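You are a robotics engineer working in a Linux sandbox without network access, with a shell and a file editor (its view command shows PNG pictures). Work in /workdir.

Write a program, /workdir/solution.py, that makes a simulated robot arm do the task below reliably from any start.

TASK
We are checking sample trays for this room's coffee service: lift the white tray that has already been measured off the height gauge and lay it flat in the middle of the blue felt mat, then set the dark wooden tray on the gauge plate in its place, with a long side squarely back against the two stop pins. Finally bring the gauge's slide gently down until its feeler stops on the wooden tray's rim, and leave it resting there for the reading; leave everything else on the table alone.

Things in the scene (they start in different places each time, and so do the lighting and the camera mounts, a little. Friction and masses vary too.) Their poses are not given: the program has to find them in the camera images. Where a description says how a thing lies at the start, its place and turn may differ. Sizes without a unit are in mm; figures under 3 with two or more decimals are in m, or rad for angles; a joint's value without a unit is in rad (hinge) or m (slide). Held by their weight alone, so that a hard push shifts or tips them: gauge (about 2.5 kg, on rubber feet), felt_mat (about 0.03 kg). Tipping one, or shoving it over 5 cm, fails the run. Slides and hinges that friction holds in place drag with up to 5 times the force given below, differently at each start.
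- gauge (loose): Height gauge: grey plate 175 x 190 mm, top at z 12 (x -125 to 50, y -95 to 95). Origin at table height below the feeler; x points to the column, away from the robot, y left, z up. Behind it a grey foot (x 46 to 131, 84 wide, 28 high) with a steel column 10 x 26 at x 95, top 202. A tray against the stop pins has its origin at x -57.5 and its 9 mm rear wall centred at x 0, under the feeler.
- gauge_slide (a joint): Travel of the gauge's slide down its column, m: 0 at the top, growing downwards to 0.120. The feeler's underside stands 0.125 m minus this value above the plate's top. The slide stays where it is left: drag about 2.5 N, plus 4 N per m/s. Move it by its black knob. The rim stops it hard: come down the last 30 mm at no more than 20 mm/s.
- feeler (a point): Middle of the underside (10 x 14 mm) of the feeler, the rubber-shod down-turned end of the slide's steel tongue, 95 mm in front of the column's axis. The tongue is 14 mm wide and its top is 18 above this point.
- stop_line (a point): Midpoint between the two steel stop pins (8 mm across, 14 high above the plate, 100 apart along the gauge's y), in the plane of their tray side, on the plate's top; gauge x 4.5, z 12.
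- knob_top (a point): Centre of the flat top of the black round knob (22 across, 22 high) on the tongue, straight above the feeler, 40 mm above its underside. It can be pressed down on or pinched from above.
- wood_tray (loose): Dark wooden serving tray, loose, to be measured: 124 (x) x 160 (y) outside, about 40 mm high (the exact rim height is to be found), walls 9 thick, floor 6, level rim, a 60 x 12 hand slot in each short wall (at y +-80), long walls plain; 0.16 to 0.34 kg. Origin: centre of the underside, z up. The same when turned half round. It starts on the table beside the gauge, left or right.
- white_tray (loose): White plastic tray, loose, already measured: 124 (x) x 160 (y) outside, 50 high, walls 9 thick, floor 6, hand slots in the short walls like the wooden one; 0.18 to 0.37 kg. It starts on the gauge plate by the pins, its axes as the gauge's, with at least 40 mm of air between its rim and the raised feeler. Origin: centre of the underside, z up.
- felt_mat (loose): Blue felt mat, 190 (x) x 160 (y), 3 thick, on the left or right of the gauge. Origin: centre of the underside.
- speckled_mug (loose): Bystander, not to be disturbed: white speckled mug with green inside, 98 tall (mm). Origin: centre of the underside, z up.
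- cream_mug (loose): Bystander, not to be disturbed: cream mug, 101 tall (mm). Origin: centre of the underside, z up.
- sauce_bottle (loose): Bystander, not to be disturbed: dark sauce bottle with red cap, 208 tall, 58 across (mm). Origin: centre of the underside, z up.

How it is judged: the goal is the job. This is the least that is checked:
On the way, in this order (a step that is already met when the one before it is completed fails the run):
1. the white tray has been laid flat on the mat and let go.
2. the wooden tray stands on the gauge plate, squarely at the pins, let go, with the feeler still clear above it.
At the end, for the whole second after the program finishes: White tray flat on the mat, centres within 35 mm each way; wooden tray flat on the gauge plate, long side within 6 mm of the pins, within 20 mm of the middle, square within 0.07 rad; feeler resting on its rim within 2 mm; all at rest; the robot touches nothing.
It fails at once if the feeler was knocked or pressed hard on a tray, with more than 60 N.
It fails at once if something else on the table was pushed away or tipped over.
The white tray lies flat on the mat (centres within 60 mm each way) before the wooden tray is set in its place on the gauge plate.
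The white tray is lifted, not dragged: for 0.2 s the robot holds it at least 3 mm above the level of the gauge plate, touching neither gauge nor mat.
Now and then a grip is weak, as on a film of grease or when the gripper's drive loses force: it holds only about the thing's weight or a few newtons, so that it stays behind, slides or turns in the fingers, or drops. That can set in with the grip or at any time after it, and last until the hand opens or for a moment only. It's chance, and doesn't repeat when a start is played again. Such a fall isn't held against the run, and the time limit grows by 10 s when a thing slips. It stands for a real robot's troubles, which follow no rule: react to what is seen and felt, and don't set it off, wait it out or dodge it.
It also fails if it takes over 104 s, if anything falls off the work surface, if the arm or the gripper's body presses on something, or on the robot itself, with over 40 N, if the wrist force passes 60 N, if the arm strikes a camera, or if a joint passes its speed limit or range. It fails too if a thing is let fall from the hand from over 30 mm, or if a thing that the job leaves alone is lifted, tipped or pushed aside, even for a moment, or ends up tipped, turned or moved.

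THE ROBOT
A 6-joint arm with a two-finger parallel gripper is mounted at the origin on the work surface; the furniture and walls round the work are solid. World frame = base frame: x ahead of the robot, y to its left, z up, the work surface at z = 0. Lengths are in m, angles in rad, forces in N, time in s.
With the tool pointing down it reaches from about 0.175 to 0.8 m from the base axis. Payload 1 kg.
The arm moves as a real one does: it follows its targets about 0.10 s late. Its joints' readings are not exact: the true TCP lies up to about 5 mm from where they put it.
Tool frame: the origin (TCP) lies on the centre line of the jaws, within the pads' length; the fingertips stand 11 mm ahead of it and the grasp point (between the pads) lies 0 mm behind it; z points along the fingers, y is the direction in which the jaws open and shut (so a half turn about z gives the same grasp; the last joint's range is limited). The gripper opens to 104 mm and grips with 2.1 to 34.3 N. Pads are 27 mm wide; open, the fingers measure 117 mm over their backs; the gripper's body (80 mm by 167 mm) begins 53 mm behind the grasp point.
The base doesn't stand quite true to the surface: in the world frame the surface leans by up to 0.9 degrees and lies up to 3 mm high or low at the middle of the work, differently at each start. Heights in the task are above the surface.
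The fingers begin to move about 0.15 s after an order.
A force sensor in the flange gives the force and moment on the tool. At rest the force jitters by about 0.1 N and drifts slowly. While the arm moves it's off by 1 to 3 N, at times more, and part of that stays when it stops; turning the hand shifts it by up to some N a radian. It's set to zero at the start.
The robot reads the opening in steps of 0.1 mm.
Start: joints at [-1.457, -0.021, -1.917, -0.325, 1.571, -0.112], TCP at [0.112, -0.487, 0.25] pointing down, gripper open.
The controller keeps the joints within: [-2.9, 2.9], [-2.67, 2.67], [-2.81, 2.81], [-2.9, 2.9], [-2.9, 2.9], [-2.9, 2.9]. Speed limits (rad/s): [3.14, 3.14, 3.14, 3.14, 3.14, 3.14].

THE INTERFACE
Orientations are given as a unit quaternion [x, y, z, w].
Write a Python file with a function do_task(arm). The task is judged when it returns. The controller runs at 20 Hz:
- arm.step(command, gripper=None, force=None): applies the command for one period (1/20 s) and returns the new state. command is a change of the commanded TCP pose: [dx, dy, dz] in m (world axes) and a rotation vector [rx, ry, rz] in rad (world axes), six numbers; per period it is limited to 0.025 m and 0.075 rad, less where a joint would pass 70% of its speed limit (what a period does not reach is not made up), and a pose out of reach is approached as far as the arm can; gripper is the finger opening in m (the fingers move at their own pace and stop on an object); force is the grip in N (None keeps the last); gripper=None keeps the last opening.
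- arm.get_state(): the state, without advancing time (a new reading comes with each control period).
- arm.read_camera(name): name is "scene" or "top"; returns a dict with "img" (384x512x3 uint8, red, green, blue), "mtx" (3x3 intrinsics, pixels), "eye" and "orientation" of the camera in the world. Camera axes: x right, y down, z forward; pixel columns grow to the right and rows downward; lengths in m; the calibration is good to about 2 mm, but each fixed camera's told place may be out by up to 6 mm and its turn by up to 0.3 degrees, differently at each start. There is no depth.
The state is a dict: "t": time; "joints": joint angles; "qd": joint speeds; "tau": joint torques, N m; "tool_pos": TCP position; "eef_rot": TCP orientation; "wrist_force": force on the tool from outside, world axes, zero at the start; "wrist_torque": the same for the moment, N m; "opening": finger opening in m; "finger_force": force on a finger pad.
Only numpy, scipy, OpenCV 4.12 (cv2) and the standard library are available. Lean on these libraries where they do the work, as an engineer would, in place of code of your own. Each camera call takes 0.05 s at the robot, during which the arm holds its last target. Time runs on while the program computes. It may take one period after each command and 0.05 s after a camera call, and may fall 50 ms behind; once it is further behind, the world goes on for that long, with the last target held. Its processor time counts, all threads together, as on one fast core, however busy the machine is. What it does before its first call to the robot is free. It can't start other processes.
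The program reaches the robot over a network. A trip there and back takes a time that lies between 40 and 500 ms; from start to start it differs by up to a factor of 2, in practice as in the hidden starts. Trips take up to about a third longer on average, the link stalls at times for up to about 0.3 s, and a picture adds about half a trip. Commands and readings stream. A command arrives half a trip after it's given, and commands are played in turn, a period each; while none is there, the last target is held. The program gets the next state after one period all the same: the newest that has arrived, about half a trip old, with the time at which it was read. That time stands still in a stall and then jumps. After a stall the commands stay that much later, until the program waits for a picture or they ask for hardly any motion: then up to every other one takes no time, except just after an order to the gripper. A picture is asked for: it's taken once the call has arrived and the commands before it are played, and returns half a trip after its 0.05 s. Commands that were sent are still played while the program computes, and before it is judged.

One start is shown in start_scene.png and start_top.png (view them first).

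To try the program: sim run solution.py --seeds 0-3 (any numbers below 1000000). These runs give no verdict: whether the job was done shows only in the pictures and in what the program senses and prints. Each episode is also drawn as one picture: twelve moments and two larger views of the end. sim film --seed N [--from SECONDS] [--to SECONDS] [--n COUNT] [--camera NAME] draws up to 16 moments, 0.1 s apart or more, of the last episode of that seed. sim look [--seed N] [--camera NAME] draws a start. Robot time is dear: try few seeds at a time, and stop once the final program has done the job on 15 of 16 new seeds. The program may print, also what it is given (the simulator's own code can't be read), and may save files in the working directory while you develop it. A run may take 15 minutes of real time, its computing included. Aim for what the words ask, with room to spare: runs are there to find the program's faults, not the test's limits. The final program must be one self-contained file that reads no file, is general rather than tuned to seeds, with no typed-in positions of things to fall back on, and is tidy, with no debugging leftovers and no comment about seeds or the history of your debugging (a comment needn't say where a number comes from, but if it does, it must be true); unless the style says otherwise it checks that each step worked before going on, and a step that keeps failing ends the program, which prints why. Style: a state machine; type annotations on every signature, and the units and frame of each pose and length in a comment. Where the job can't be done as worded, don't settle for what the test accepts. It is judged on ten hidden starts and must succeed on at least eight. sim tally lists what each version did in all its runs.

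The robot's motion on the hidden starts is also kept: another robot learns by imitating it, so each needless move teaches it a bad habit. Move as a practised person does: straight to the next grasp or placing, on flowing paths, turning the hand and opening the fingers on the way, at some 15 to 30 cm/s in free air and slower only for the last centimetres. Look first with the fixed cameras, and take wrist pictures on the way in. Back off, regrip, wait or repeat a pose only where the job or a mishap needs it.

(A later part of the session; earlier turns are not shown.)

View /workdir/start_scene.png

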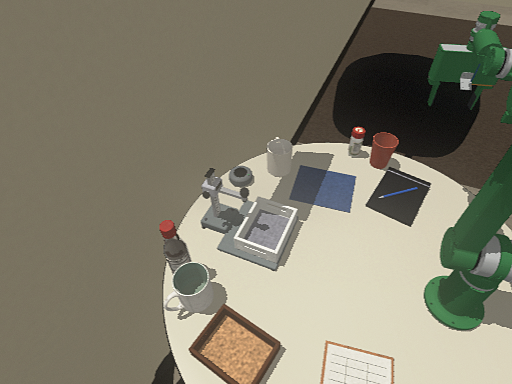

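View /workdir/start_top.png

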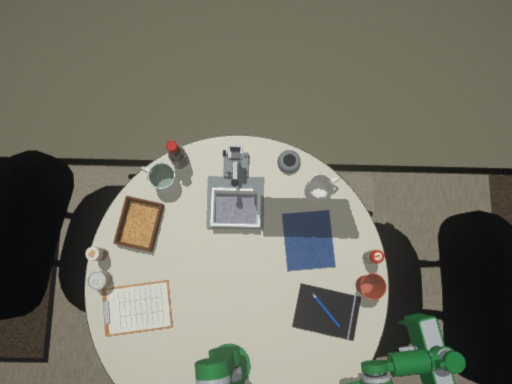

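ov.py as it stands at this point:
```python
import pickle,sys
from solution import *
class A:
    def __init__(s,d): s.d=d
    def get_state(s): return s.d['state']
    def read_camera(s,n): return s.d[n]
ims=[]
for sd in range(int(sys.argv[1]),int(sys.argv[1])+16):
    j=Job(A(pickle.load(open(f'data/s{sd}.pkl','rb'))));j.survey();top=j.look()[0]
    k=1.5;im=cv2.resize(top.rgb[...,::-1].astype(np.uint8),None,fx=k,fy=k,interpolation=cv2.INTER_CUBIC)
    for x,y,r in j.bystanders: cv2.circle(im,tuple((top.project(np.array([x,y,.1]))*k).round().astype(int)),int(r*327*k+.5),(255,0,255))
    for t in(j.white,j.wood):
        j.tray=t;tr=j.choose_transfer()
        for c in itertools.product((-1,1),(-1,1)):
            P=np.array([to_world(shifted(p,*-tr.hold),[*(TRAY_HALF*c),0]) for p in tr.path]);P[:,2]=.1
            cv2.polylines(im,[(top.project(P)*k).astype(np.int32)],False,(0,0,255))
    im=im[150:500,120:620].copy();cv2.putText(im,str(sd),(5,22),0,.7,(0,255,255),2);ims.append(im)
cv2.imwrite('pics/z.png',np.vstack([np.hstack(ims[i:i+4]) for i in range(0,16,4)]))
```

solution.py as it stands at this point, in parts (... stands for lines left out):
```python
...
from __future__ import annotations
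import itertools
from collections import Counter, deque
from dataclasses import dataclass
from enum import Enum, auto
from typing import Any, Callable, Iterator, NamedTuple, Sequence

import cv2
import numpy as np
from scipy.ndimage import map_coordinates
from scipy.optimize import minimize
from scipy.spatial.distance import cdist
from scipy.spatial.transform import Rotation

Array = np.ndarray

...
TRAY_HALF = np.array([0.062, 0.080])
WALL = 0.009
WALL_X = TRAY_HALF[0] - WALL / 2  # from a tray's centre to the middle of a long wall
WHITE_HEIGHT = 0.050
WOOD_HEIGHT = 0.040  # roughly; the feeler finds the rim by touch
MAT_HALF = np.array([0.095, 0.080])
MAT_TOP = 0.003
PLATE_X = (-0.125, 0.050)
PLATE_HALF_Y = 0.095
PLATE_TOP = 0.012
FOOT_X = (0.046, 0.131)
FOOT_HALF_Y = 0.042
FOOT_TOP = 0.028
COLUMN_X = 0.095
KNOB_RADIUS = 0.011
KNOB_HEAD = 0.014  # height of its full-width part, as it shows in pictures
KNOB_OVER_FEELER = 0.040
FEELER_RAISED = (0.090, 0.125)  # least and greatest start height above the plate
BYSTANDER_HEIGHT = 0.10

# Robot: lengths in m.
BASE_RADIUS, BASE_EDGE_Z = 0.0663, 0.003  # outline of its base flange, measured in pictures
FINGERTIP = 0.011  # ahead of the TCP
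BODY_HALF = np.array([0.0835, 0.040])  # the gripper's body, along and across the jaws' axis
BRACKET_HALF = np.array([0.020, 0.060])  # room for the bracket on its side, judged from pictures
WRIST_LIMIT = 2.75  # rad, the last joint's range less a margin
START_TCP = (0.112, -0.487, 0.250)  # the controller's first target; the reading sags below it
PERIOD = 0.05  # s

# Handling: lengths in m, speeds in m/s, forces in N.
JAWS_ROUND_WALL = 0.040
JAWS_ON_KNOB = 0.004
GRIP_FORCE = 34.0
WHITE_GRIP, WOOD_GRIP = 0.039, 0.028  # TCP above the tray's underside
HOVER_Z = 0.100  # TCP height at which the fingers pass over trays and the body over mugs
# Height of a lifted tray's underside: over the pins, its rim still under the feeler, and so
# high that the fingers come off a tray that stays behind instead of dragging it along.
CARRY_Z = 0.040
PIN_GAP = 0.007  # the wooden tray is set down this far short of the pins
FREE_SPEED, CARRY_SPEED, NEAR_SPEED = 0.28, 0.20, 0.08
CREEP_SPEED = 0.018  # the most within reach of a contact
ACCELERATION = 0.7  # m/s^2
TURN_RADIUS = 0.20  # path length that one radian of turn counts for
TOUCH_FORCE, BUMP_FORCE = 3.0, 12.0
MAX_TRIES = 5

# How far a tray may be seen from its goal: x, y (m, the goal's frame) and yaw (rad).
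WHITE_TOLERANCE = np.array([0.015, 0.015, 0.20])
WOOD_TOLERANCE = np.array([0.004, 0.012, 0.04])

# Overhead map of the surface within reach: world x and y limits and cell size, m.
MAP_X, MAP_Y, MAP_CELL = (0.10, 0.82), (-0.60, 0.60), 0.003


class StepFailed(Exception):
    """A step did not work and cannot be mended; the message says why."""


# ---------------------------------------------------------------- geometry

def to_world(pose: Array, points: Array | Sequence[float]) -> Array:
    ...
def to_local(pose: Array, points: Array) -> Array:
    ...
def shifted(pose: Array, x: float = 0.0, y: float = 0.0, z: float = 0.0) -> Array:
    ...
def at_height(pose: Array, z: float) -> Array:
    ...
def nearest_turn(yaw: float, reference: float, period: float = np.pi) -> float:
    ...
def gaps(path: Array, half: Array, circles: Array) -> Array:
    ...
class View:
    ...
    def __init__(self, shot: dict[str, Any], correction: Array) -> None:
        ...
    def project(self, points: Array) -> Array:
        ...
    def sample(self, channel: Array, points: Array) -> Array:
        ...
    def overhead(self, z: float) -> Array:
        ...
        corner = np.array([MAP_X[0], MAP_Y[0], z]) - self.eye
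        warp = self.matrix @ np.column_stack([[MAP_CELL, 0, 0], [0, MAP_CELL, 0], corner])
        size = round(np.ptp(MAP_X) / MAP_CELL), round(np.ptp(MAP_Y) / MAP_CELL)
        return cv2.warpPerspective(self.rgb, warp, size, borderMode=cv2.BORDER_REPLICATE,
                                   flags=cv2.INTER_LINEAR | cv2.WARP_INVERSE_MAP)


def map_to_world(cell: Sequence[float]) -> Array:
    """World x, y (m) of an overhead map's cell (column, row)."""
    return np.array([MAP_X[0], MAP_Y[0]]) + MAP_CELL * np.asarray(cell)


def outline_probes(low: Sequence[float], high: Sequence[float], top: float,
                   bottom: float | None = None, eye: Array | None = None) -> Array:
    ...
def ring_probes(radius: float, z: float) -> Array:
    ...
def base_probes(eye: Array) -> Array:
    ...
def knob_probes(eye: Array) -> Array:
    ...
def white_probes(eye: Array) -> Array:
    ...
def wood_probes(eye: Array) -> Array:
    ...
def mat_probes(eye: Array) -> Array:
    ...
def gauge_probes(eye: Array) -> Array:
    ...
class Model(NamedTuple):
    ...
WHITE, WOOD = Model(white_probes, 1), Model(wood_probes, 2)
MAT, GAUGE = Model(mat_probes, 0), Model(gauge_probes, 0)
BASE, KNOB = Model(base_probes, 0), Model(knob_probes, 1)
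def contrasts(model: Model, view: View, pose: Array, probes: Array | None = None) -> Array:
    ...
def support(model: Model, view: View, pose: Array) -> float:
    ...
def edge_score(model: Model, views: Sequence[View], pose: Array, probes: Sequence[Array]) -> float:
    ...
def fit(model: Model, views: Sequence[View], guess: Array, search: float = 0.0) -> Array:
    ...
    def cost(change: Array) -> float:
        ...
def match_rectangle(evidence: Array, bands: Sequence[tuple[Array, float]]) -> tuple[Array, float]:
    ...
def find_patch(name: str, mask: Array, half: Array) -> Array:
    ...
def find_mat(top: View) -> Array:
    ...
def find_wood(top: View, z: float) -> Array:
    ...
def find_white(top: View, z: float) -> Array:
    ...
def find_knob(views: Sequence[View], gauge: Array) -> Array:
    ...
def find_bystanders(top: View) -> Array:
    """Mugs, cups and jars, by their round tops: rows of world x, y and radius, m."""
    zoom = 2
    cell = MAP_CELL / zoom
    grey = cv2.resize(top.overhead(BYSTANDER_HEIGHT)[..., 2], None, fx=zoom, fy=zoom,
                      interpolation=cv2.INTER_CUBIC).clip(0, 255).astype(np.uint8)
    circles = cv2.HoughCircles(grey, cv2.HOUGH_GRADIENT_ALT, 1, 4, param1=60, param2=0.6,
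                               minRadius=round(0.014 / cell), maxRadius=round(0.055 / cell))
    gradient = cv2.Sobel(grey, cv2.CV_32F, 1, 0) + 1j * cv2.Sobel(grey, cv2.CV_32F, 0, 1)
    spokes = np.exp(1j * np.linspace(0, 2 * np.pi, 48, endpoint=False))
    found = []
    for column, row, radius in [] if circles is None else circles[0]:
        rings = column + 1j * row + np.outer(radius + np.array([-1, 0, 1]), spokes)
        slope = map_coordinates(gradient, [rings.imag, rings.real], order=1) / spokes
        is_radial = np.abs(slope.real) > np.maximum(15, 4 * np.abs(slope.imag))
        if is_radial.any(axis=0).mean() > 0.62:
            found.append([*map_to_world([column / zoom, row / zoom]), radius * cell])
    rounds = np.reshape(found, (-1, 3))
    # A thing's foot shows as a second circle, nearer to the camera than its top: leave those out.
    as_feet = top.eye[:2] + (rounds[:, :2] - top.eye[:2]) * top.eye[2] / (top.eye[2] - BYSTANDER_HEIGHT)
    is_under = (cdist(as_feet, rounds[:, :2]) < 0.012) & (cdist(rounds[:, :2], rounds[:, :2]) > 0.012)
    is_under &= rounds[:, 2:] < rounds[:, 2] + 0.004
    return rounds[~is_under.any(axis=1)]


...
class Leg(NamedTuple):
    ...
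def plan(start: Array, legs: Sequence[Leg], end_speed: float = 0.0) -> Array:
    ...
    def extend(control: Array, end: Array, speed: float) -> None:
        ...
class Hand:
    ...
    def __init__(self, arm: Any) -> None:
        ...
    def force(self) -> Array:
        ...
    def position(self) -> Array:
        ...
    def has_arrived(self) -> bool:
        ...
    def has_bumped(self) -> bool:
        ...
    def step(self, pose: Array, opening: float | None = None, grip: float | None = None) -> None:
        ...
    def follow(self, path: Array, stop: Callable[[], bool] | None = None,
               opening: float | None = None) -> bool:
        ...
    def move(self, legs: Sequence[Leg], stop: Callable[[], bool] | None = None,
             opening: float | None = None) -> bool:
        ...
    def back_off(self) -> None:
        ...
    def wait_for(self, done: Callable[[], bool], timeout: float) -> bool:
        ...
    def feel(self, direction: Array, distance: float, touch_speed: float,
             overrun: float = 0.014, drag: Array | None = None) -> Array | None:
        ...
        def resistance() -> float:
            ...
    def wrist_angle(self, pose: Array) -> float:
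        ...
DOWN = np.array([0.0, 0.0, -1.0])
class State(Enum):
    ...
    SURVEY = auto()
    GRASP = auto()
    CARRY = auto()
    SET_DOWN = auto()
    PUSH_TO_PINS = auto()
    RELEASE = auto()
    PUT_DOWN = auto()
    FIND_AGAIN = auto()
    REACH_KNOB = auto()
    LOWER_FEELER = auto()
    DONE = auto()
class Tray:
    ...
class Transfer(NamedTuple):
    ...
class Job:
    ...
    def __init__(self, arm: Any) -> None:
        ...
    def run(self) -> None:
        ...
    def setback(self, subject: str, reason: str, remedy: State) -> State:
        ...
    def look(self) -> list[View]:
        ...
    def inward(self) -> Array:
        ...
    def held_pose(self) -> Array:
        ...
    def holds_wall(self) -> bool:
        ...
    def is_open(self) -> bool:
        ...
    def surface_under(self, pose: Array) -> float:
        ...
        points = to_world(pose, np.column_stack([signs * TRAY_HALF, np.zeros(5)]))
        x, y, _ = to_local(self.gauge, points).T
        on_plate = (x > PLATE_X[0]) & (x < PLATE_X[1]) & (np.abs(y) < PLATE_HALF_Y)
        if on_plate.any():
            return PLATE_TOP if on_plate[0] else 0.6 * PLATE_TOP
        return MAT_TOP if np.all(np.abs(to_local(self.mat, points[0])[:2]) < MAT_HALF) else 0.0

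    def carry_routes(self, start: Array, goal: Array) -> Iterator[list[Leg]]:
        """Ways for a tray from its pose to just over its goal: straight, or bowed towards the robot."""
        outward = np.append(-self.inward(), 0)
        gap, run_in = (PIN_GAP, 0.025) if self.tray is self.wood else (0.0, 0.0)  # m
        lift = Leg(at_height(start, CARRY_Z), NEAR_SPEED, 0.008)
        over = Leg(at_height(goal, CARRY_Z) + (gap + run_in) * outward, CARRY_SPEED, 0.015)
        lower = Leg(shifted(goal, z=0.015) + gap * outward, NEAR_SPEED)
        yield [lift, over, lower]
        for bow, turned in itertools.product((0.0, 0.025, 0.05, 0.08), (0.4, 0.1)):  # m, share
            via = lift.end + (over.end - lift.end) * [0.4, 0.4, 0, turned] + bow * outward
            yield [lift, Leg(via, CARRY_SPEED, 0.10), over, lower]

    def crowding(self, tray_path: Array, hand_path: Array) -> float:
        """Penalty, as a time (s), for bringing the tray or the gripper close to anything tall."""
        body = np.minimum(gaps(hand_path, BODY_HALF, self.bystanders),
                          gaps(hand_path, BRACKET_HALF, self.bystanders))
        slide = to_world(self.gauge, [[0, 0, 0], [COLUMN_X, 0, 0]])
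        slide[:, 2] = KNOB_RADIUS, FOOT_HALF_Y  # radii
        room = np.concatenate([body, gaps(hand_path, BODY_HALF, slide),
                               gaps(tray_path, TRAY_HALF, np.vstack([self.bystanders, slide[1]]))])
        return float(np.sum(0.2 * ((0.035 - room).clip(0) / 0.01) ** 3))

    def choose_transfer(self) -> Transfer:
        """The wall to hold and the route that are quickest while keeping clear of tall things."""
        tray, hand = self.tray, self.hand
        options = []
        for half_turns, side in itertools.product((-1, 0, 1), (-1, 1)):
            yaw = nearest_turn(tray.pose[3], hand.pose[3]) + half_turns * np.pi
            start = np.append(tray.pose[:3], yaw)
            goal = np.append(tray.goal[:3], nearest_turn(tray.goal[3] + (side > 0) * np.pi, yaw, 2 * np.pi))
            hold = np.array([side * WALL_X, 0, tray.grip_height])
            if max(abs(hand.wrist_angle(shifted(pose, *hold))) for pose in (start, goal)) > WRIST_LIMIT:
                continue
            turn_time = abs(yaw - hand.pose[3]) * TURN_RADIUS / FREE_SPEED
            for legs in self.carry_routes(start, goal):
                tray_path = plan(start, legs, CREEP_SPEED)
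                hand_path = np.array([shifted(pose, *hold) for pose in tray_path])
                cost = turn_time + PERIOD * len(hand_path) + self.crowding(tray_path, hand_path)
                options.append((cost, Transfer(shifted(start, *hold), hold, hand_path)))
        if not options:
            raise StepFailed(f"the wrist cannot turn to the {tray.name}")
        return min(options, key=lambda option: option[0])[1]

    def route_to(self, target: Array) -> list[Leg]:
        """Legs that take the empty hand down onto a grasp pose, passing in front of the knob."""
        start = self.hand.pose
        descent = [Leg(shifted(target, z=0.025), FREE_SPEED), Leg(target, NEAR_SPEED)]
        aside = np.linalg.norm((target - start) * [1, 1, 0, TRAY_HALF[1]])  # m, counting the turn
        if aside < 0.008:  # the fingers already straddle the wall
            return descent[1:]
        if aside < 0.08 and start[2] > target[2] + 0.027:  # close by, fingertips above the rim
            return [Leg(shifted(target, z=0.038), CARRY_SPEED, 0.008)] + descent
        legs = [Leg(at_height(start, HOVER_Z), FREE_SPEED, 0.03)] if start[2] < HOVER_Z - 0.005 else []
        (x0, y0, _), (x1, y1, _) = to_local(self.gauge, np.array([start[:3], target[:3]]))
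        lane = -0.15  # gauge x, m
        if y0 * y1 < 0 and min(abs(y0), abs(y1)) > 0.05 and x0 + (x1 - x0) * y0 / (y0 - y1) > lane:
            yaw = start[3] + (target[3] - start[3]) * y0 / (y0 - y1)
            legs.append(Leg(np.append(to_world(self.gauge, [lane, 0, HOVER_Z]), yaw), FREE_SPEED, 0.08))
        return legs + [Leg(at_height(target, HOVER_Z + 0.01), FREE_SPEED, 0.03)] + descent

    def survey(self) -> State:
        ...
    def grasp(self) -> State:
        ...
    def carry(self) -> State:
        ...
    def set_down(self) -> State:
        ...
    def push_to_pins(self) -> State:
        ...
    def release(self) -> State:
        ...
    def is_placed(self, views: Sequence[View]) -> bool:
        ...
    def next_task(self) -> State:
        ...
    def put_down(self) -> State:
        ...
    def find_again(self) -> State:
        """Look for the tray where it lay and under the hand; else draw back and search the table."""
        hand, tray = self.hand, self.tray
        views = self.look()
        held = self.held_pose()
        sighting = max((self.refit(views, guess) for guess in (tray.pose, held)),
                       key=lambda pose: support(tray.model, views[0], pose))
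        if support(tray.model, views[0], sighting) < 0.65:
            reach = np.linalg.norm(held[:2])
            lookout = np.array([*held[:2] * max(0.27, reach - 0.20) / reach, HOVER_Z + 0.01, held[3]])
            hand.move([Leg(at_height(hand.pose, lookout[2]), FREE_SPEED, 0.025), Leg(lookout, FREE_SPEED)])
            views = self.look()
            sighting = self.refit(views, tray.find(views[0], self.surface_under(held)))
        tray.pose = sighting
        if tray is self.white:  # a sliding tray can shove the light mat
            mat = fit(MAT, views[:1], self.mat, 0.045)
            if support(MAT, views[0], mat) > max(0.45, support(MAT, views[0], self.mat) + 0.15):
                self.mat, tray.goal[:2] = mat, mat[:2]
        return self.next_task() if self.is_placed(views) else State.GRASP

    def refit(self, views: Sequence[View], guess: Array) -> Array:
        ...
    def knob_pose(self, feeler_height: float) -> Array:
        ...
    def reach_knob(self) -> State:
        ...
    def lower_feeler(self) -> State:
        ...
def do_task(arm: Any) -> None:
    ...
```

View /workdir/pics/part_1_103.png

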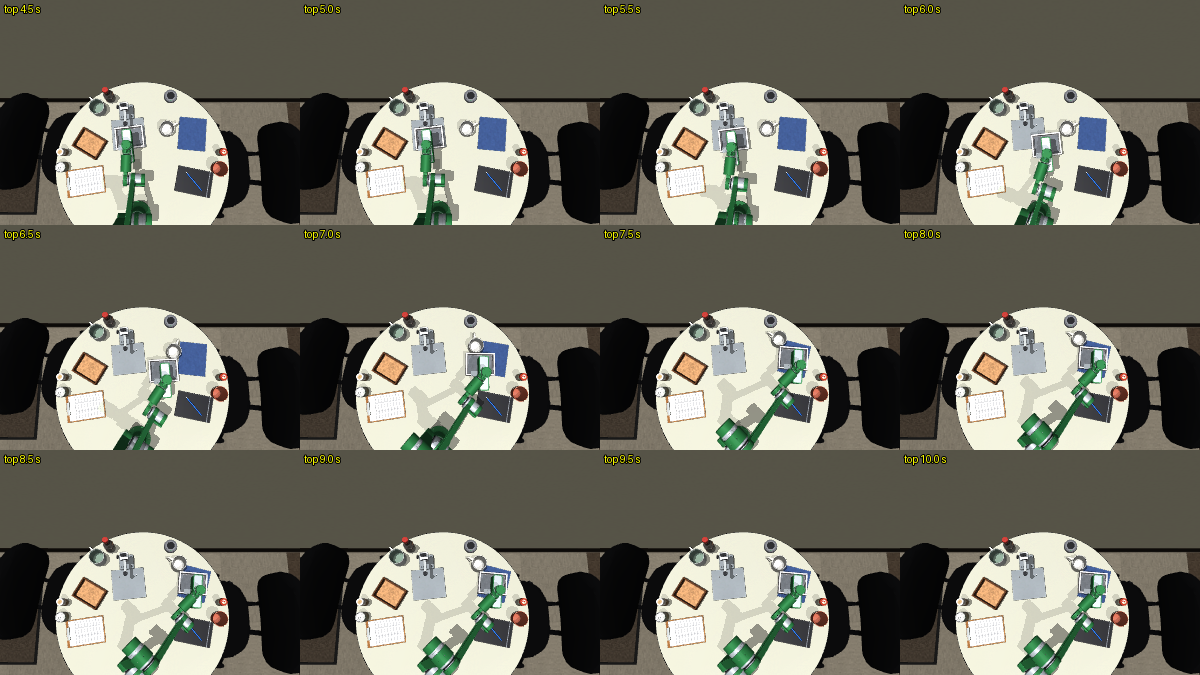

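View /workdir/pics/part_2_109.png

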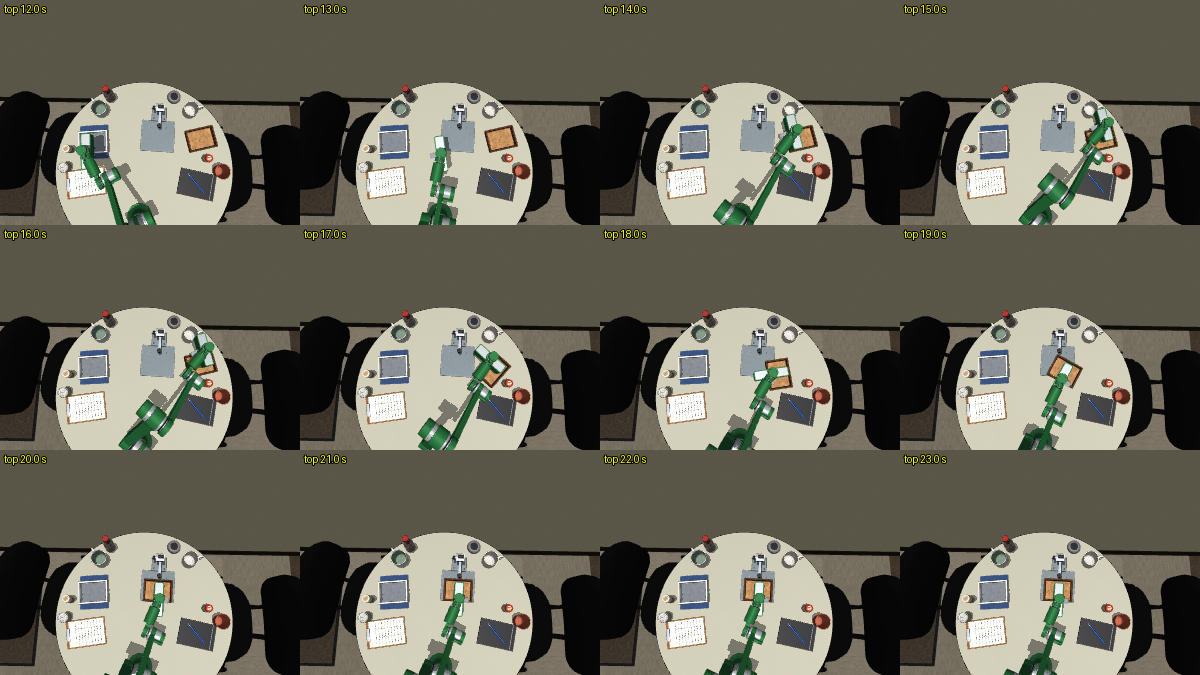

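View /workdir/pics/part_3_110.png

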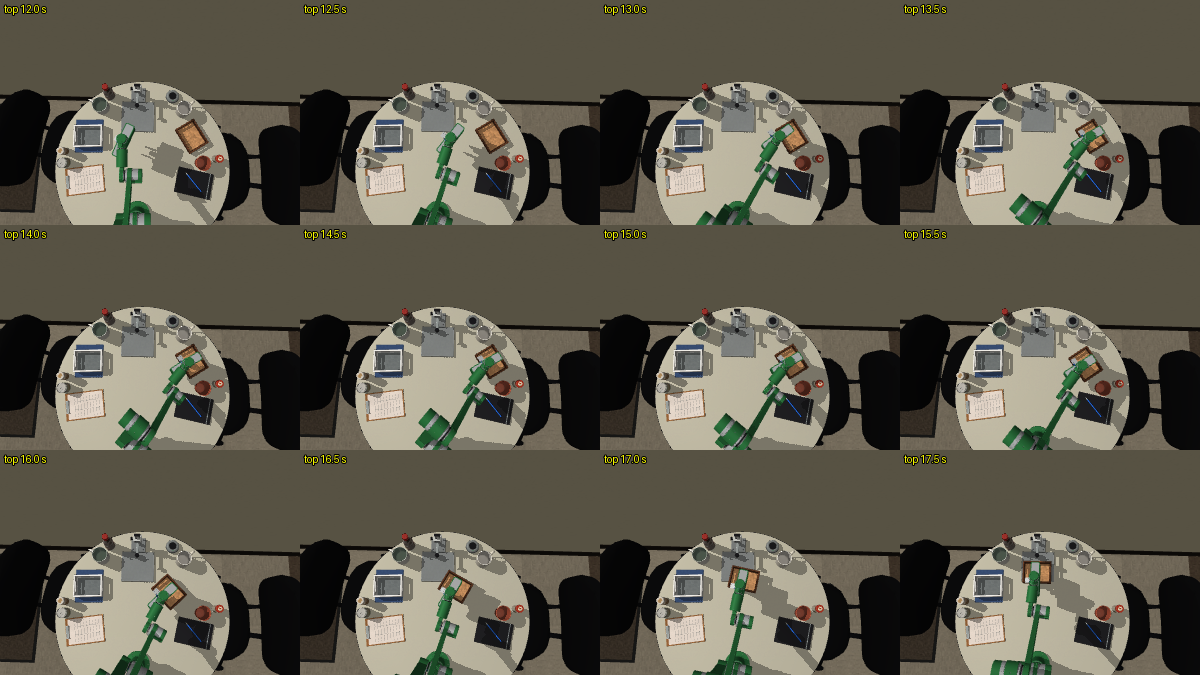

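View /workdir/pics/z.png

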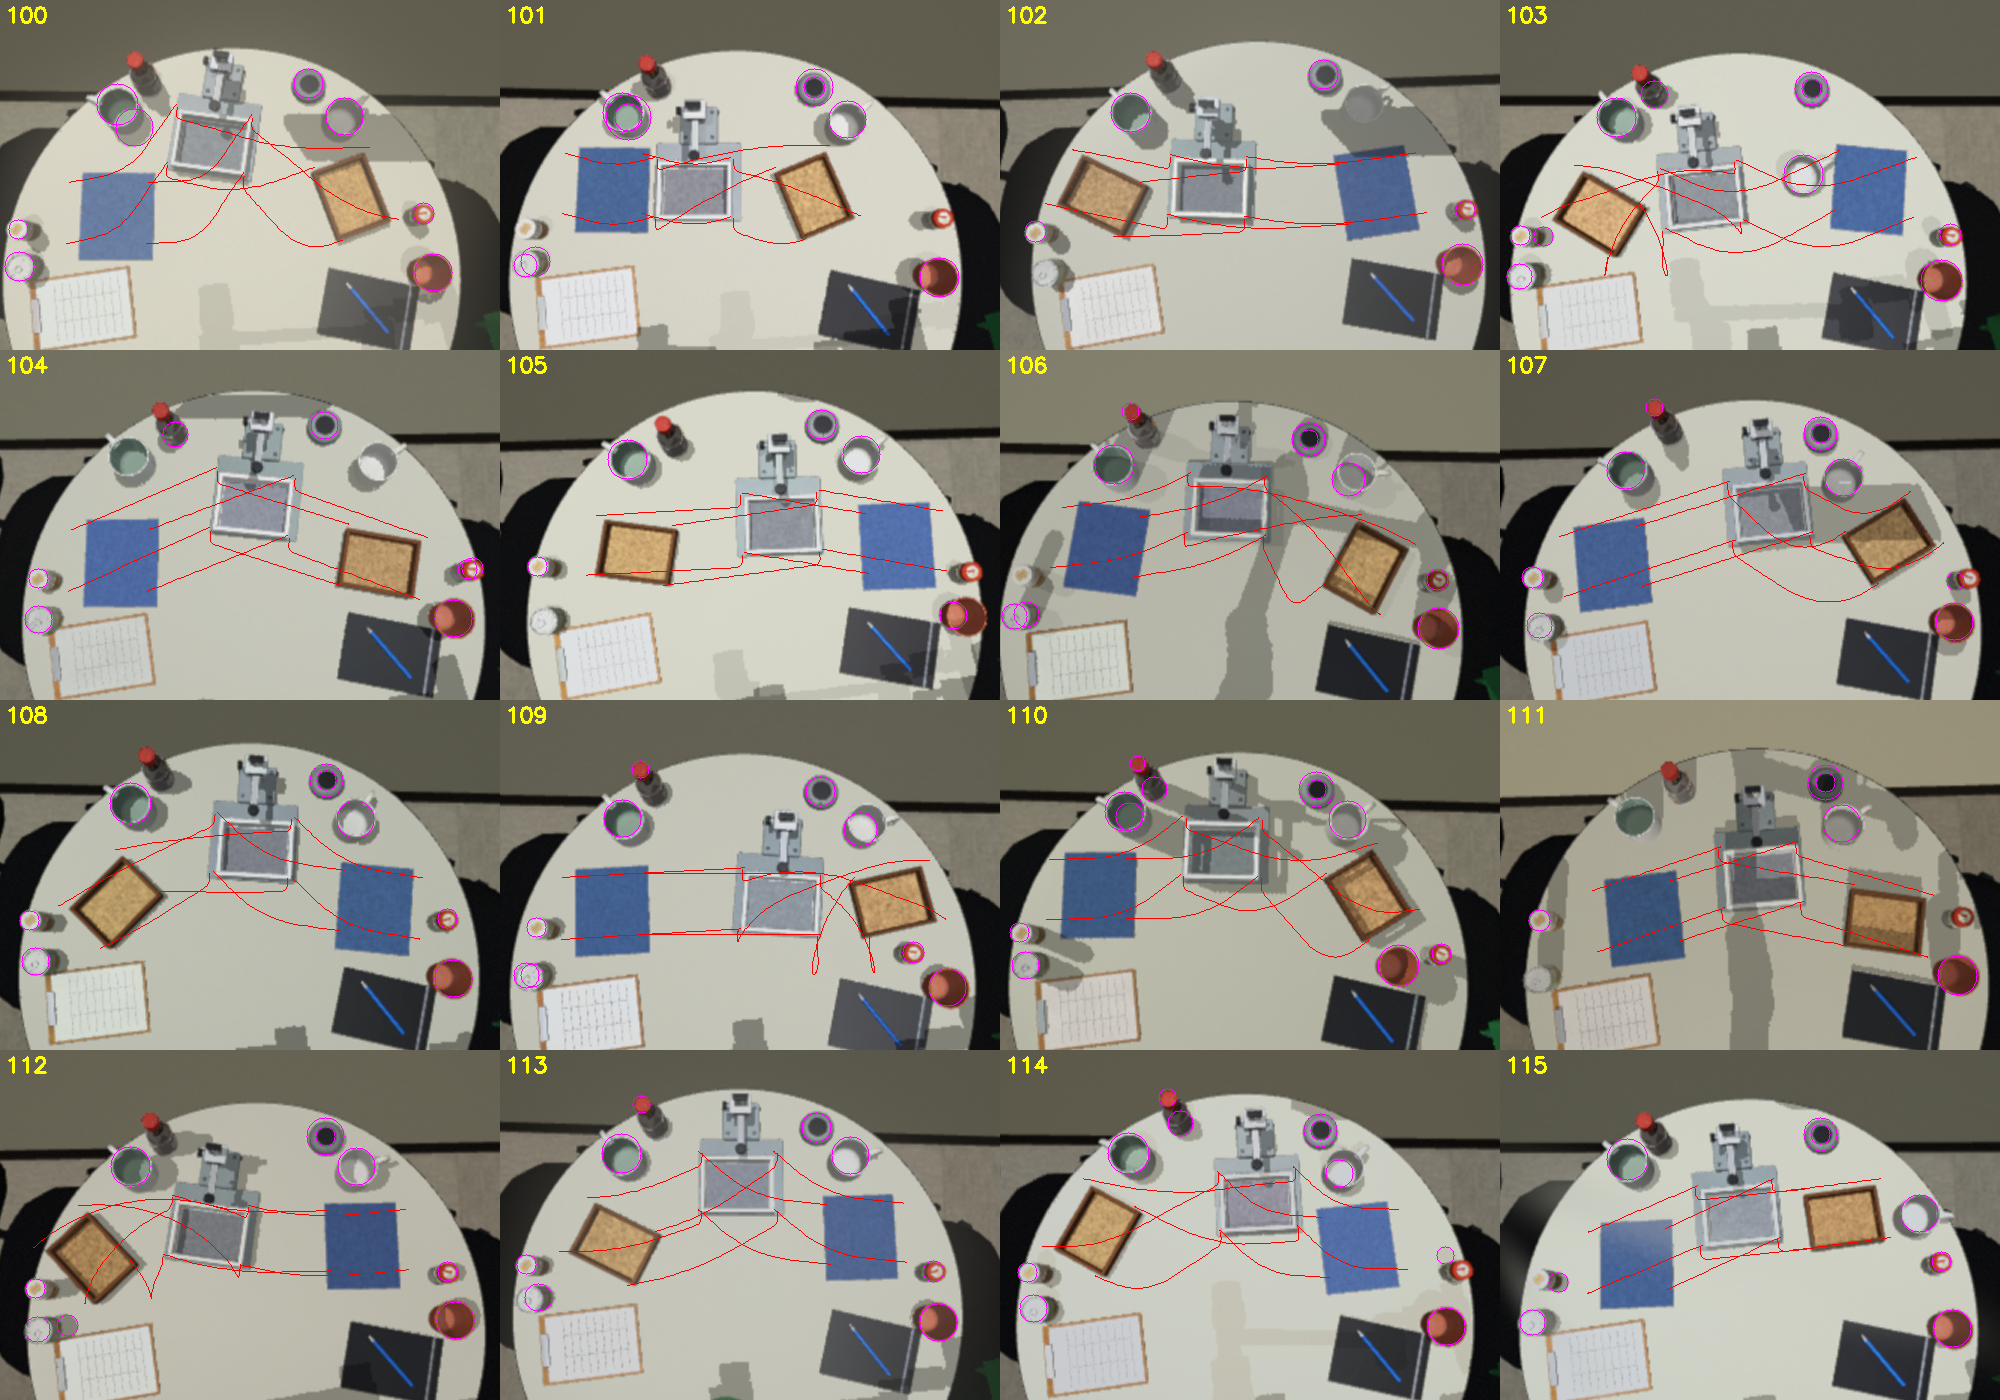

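```bash
cd /workdir; python - <<'E'
s=open('head.py').read()
def sub(a,b,new):
    global s
    i=s.index(a);j=s.index(b,i);s=s[:i]+new+s[j:]
def rep(a,b):
    global s
    assert a in s,a
    s=s.replace(a,b)
sub('    zoom = 2\n',"    # A thing's foot",'''    grey = np.log(top.overhead(BYSTANDER_HEIGHT)[..., 2] + 20)
    gradient = (cv2.Scharr(grey, cv2.CV_32F, 1, 0) + 1j * cv2.Scharr(grey, cv2.CV_32F, 0, 1)) / 32
    strength, direction = np.tanh(np.abs(gradient) / 0.015), np.angle(gradient)
    # Summed over these waves, an edge counts only where it runs along the ring, however faint it is.
    waves = list(itertools.product((np.cos, np.sin), (2, 4, 6)))
    fields = [strength * wave(order * direction) for wave, order in waves]
    radii = np.arange(0.015, 0.050, 0.002)  # m
    reach = int(radii[-1] / MAP_CELL) + 1
    y, x = np.mgrid[-reach:reach + 1, -reach:reach + 1]
    roundness = np.zeros((len(radii), *grey.shape), np.float32)
    for layer, radius in zip(roundness, radii):
        ring = (1 - np.abs(np.hypot(x, y) - radius / MAP_CELL)).clip(0)
        for field, (wave, order) in zip(fields, waves):
            layer += cv2.filter2D(field, -1, ring * wave(order * np.arctan2(y, x)) / (3 * ring.sum()))
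    peaks = (roundness > ROUNDNESS) & (roundness == maximum_filter(roundness, 7))
    layers, rows, columns = np.nonzero(peaks)
    rounds = np.column_stack([map_to_world(np.column_stack([columns, rows])), radii[layers]])
''')
rep("import map_coordinates","import map_coordinates, maximum_filter")
rep("(-0.60, 0.60), 0.003\n","(-0.60, 0.60), 0.003\nROUNDNESS = 0.42  # share of a ring that must show as an edge for it to count as a round thing\n")
rep("def map_to_world(cell: Sequence[float])","def map_to_world(cell: Array)")
sub("def gaps(","\n\n# ------",'''def gaps(path: Array, half: Array, circles: Array, top: float) -> Array:
    """Least distance (m) of a level rectangle along a path from each of some upright cylinders.

    The rectangle has the half size `half` (m) and is centred on the path's poses. The cylinders
    are rows of world x, y and radius, and reach up to the height `top` (m).
    """
    offsets = circles[:, :2] @ [1, 1j] - (path[:, :2] @ [1, 1j])[:, None]
    local = offsets * np.exp(-1j * path[:, 3:])
    beyond = np.abs(np.dstack([local.real, local.imag])) - half
    beside = np.linalg.norm(beyond.clip(0), axis=2) - circles[:, 2]
    return np.maximum(beside, path[:, 2:3] - top).min(axis=0)
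''')
sub("BODY_HALF =","WRIST_LIMIT",'''# The gripper's body, along and across the jaws' axis: a long box with a bracket on its side.
BODY_HALF, BRACKET_HALF = np.array([0.0835, 0.028]), np.array([0.020, 0.060])  # widths from pictures
BODY_OVER_TCP = 0.053
''')
rep("HOVER_Z = 0.100  # TCP height at which the fingers pass over trays and the body over mugs","HOVER_Z = 0.135  # TCP height at which the fingers pass over trays and mugs")
rep("PIN_GAP =","VAULT_Z = 0.140  # the same where a tray has to pass over a mug\nPIN_GAP =")
open('head.py','w').write(s)

s=open('tail.py').read()
sub("    def carry_routes","    def choose_transfer",'''    def carry_routes(self, start: Array, goal: Array) -> Iterator[list[Leg]]:
        """Ways for a tray from its pose to just over its goal."""
        outward = np.append(-self.inward(), 0)
        gap, run_in = (PIN_GAP, 0.025) if self.tray is self.wood else (0.0, 0.0)  # m
        lift = Leg(at_height(start, CARRY_Z), NEAR_SPEED, 0.008)
        over = Leg(at_height(goal, CARRY_Z) + (gap + run_in) * outward, CARRY_SPEED, 0.015)
        lower = Leg(shifted(goal, z=0.015) + gap * outward, NEAR_SPEED)
        span = over.end - lift.end

        def drawn_back(pose: Array, lane: float) -> Array:
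            """`pose` brought towards the robot as far as the gauge x `lane`, m."""
            return pose + max(0.0, to_local(self.gauge, pose[:3])[0] - lane) * outward

        # Straight, or bowed towards the robot with more or less of the turn left for later.
        yield [lift, over, lower]
        for bow, turned in itertools.product((0.0, 0.025, 0.05, 0.08), (0.4, 0.1)):  # m, share
            via = lift.end + span * [0.4, 0.4, 0, turned] + bow * outward
            yield [lift, Leg(via, CARRY_SPEED, 0.10), over, lower]
        # Round the near side of something that stands between.
        for lane in (-0.14, -0.18, -0.22):
            vias = [drawn_back(lift.end + share * span, lane) for share in (0.1, 0.9)]
            if min(np.linalg.norm(via[:2]) for via in vias) > NEAREST_REACH + WALL_X:
                yield [lift, *(Leg(via, CARRY_SPEED, 0.06) for via in vias), over, lower]
        # Over it, rising and sinking only where the feeler is not above the tray.
        ends = [drawn_back(pose, -0.14) if abs(to_local(self.gauge, pose[:3])[1]) < 0.14 else pose
                for pose in (lift.end, over.end)]
        vias = [ends[0], at_height(ends[0], VAULT_Z), at_height(ends[1], VAULT_Z), ends[1]]
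        yield [lift, *(Leg(via, CARRY_SPEED, 0.04) for via in vias
                       if via is not lift.end and via is not over.end), over, lower]

    def clearances(self, tray_path: Array, hand_path: Array) -> Array:
        """How close (m) the tray and the gripper's body come to each tall thing on their paths."""
        slide = to_world(self.gauge, [[0, 0, 0], [COLUMN_X, 0, 0]])
        slide[:, 2] = KNOB_RADIUS, FOOT_HALF_Y  # radii round the knob and the column
        body = np.minimum(*(gaps(hand_path, half, self.bystanders, BYSTANDER_HEIGHT - BODY_OVER_TCP)
                            for half in (BODY_HALF, BRACKET_HALF)))
        room = [body, gaps(hand_path, BODY_HALF, slide, COLUMN_TOP),
                gaps(tray_path, TRAY_HALF, self.bystanders, BYSTANDER_HEIGHT),
                gaps(tray_path, TRAY_HALF, slide[1:], COLUMN_TOP)]
        above_feeler = tray_path[:, 2] > CARRY_Z + 0.005
        if above_feeler.any():
            room.append(gaps(tray_path[above_feeler], TRAY_HALF, slide[:1], COLUMN_TOP))
        return np.concatenate(room)

''')
sub("                cost = turn_time","\n    def route_to",'''                room = self.clearances(tray_path, hand_path)
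                if room.min() > -0.010:  # the things' outlines are drawn generously
                    crowding = np.sum(0.2 * ((0.035 - room).clip(0) / 0.01) ** 3)  # counted as s
                    cost = turn_time + PERIOD * len(hand_path) + crowding
                    options.append((cost, Transfer(shifted(start, *hold), hold, hand_path)))
        if not options:
            raise StepFailed(f"there is no clear way to take and carry the {tray.name}")
        return min(options, key=lambda option: option[0])[1]
''')
rep("max(0.27, reach","max(NEAREST_REACH, reach")
rep("HOVER_Z + 0.01","HOVER_Z")
rep("FREE_SPEED, 0.03)]","FREE_SPEED, 0.045)]")
open('tail.py','w').write(s)
E
sed -i 's/^COLUMN_X = 0.095/COLUMN_X, COLUMN_TOP = 0.095, 0.202/; s/^WRIST_LIMIT =/NEAREST_REACH = 0.25  # the TCP is kept at least this far from the base axis\nWRIST_LIMIT =/' head.py
cat head.py tail.py > solution.py; time python ov.py 100
```

View /workdir/pics/z.png

```text
Traceback (most recent call last):
  File "/workdir/ov.py", line 13, in <module>
    j.tray=t;tr=j.choose_transfer()
                ~~~~~~~~~~~~~~~~~^^
  File "/workdir/solution.py", line 694, in choose_transfer
    raise StepFailed(f"there is no clear way to take and carry the {tray.name}")
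solution.StepFailed: there is no clear way to take and carry the white tray

real	0m1.505s
user	0m1.903s
sys	0m0.076s
```

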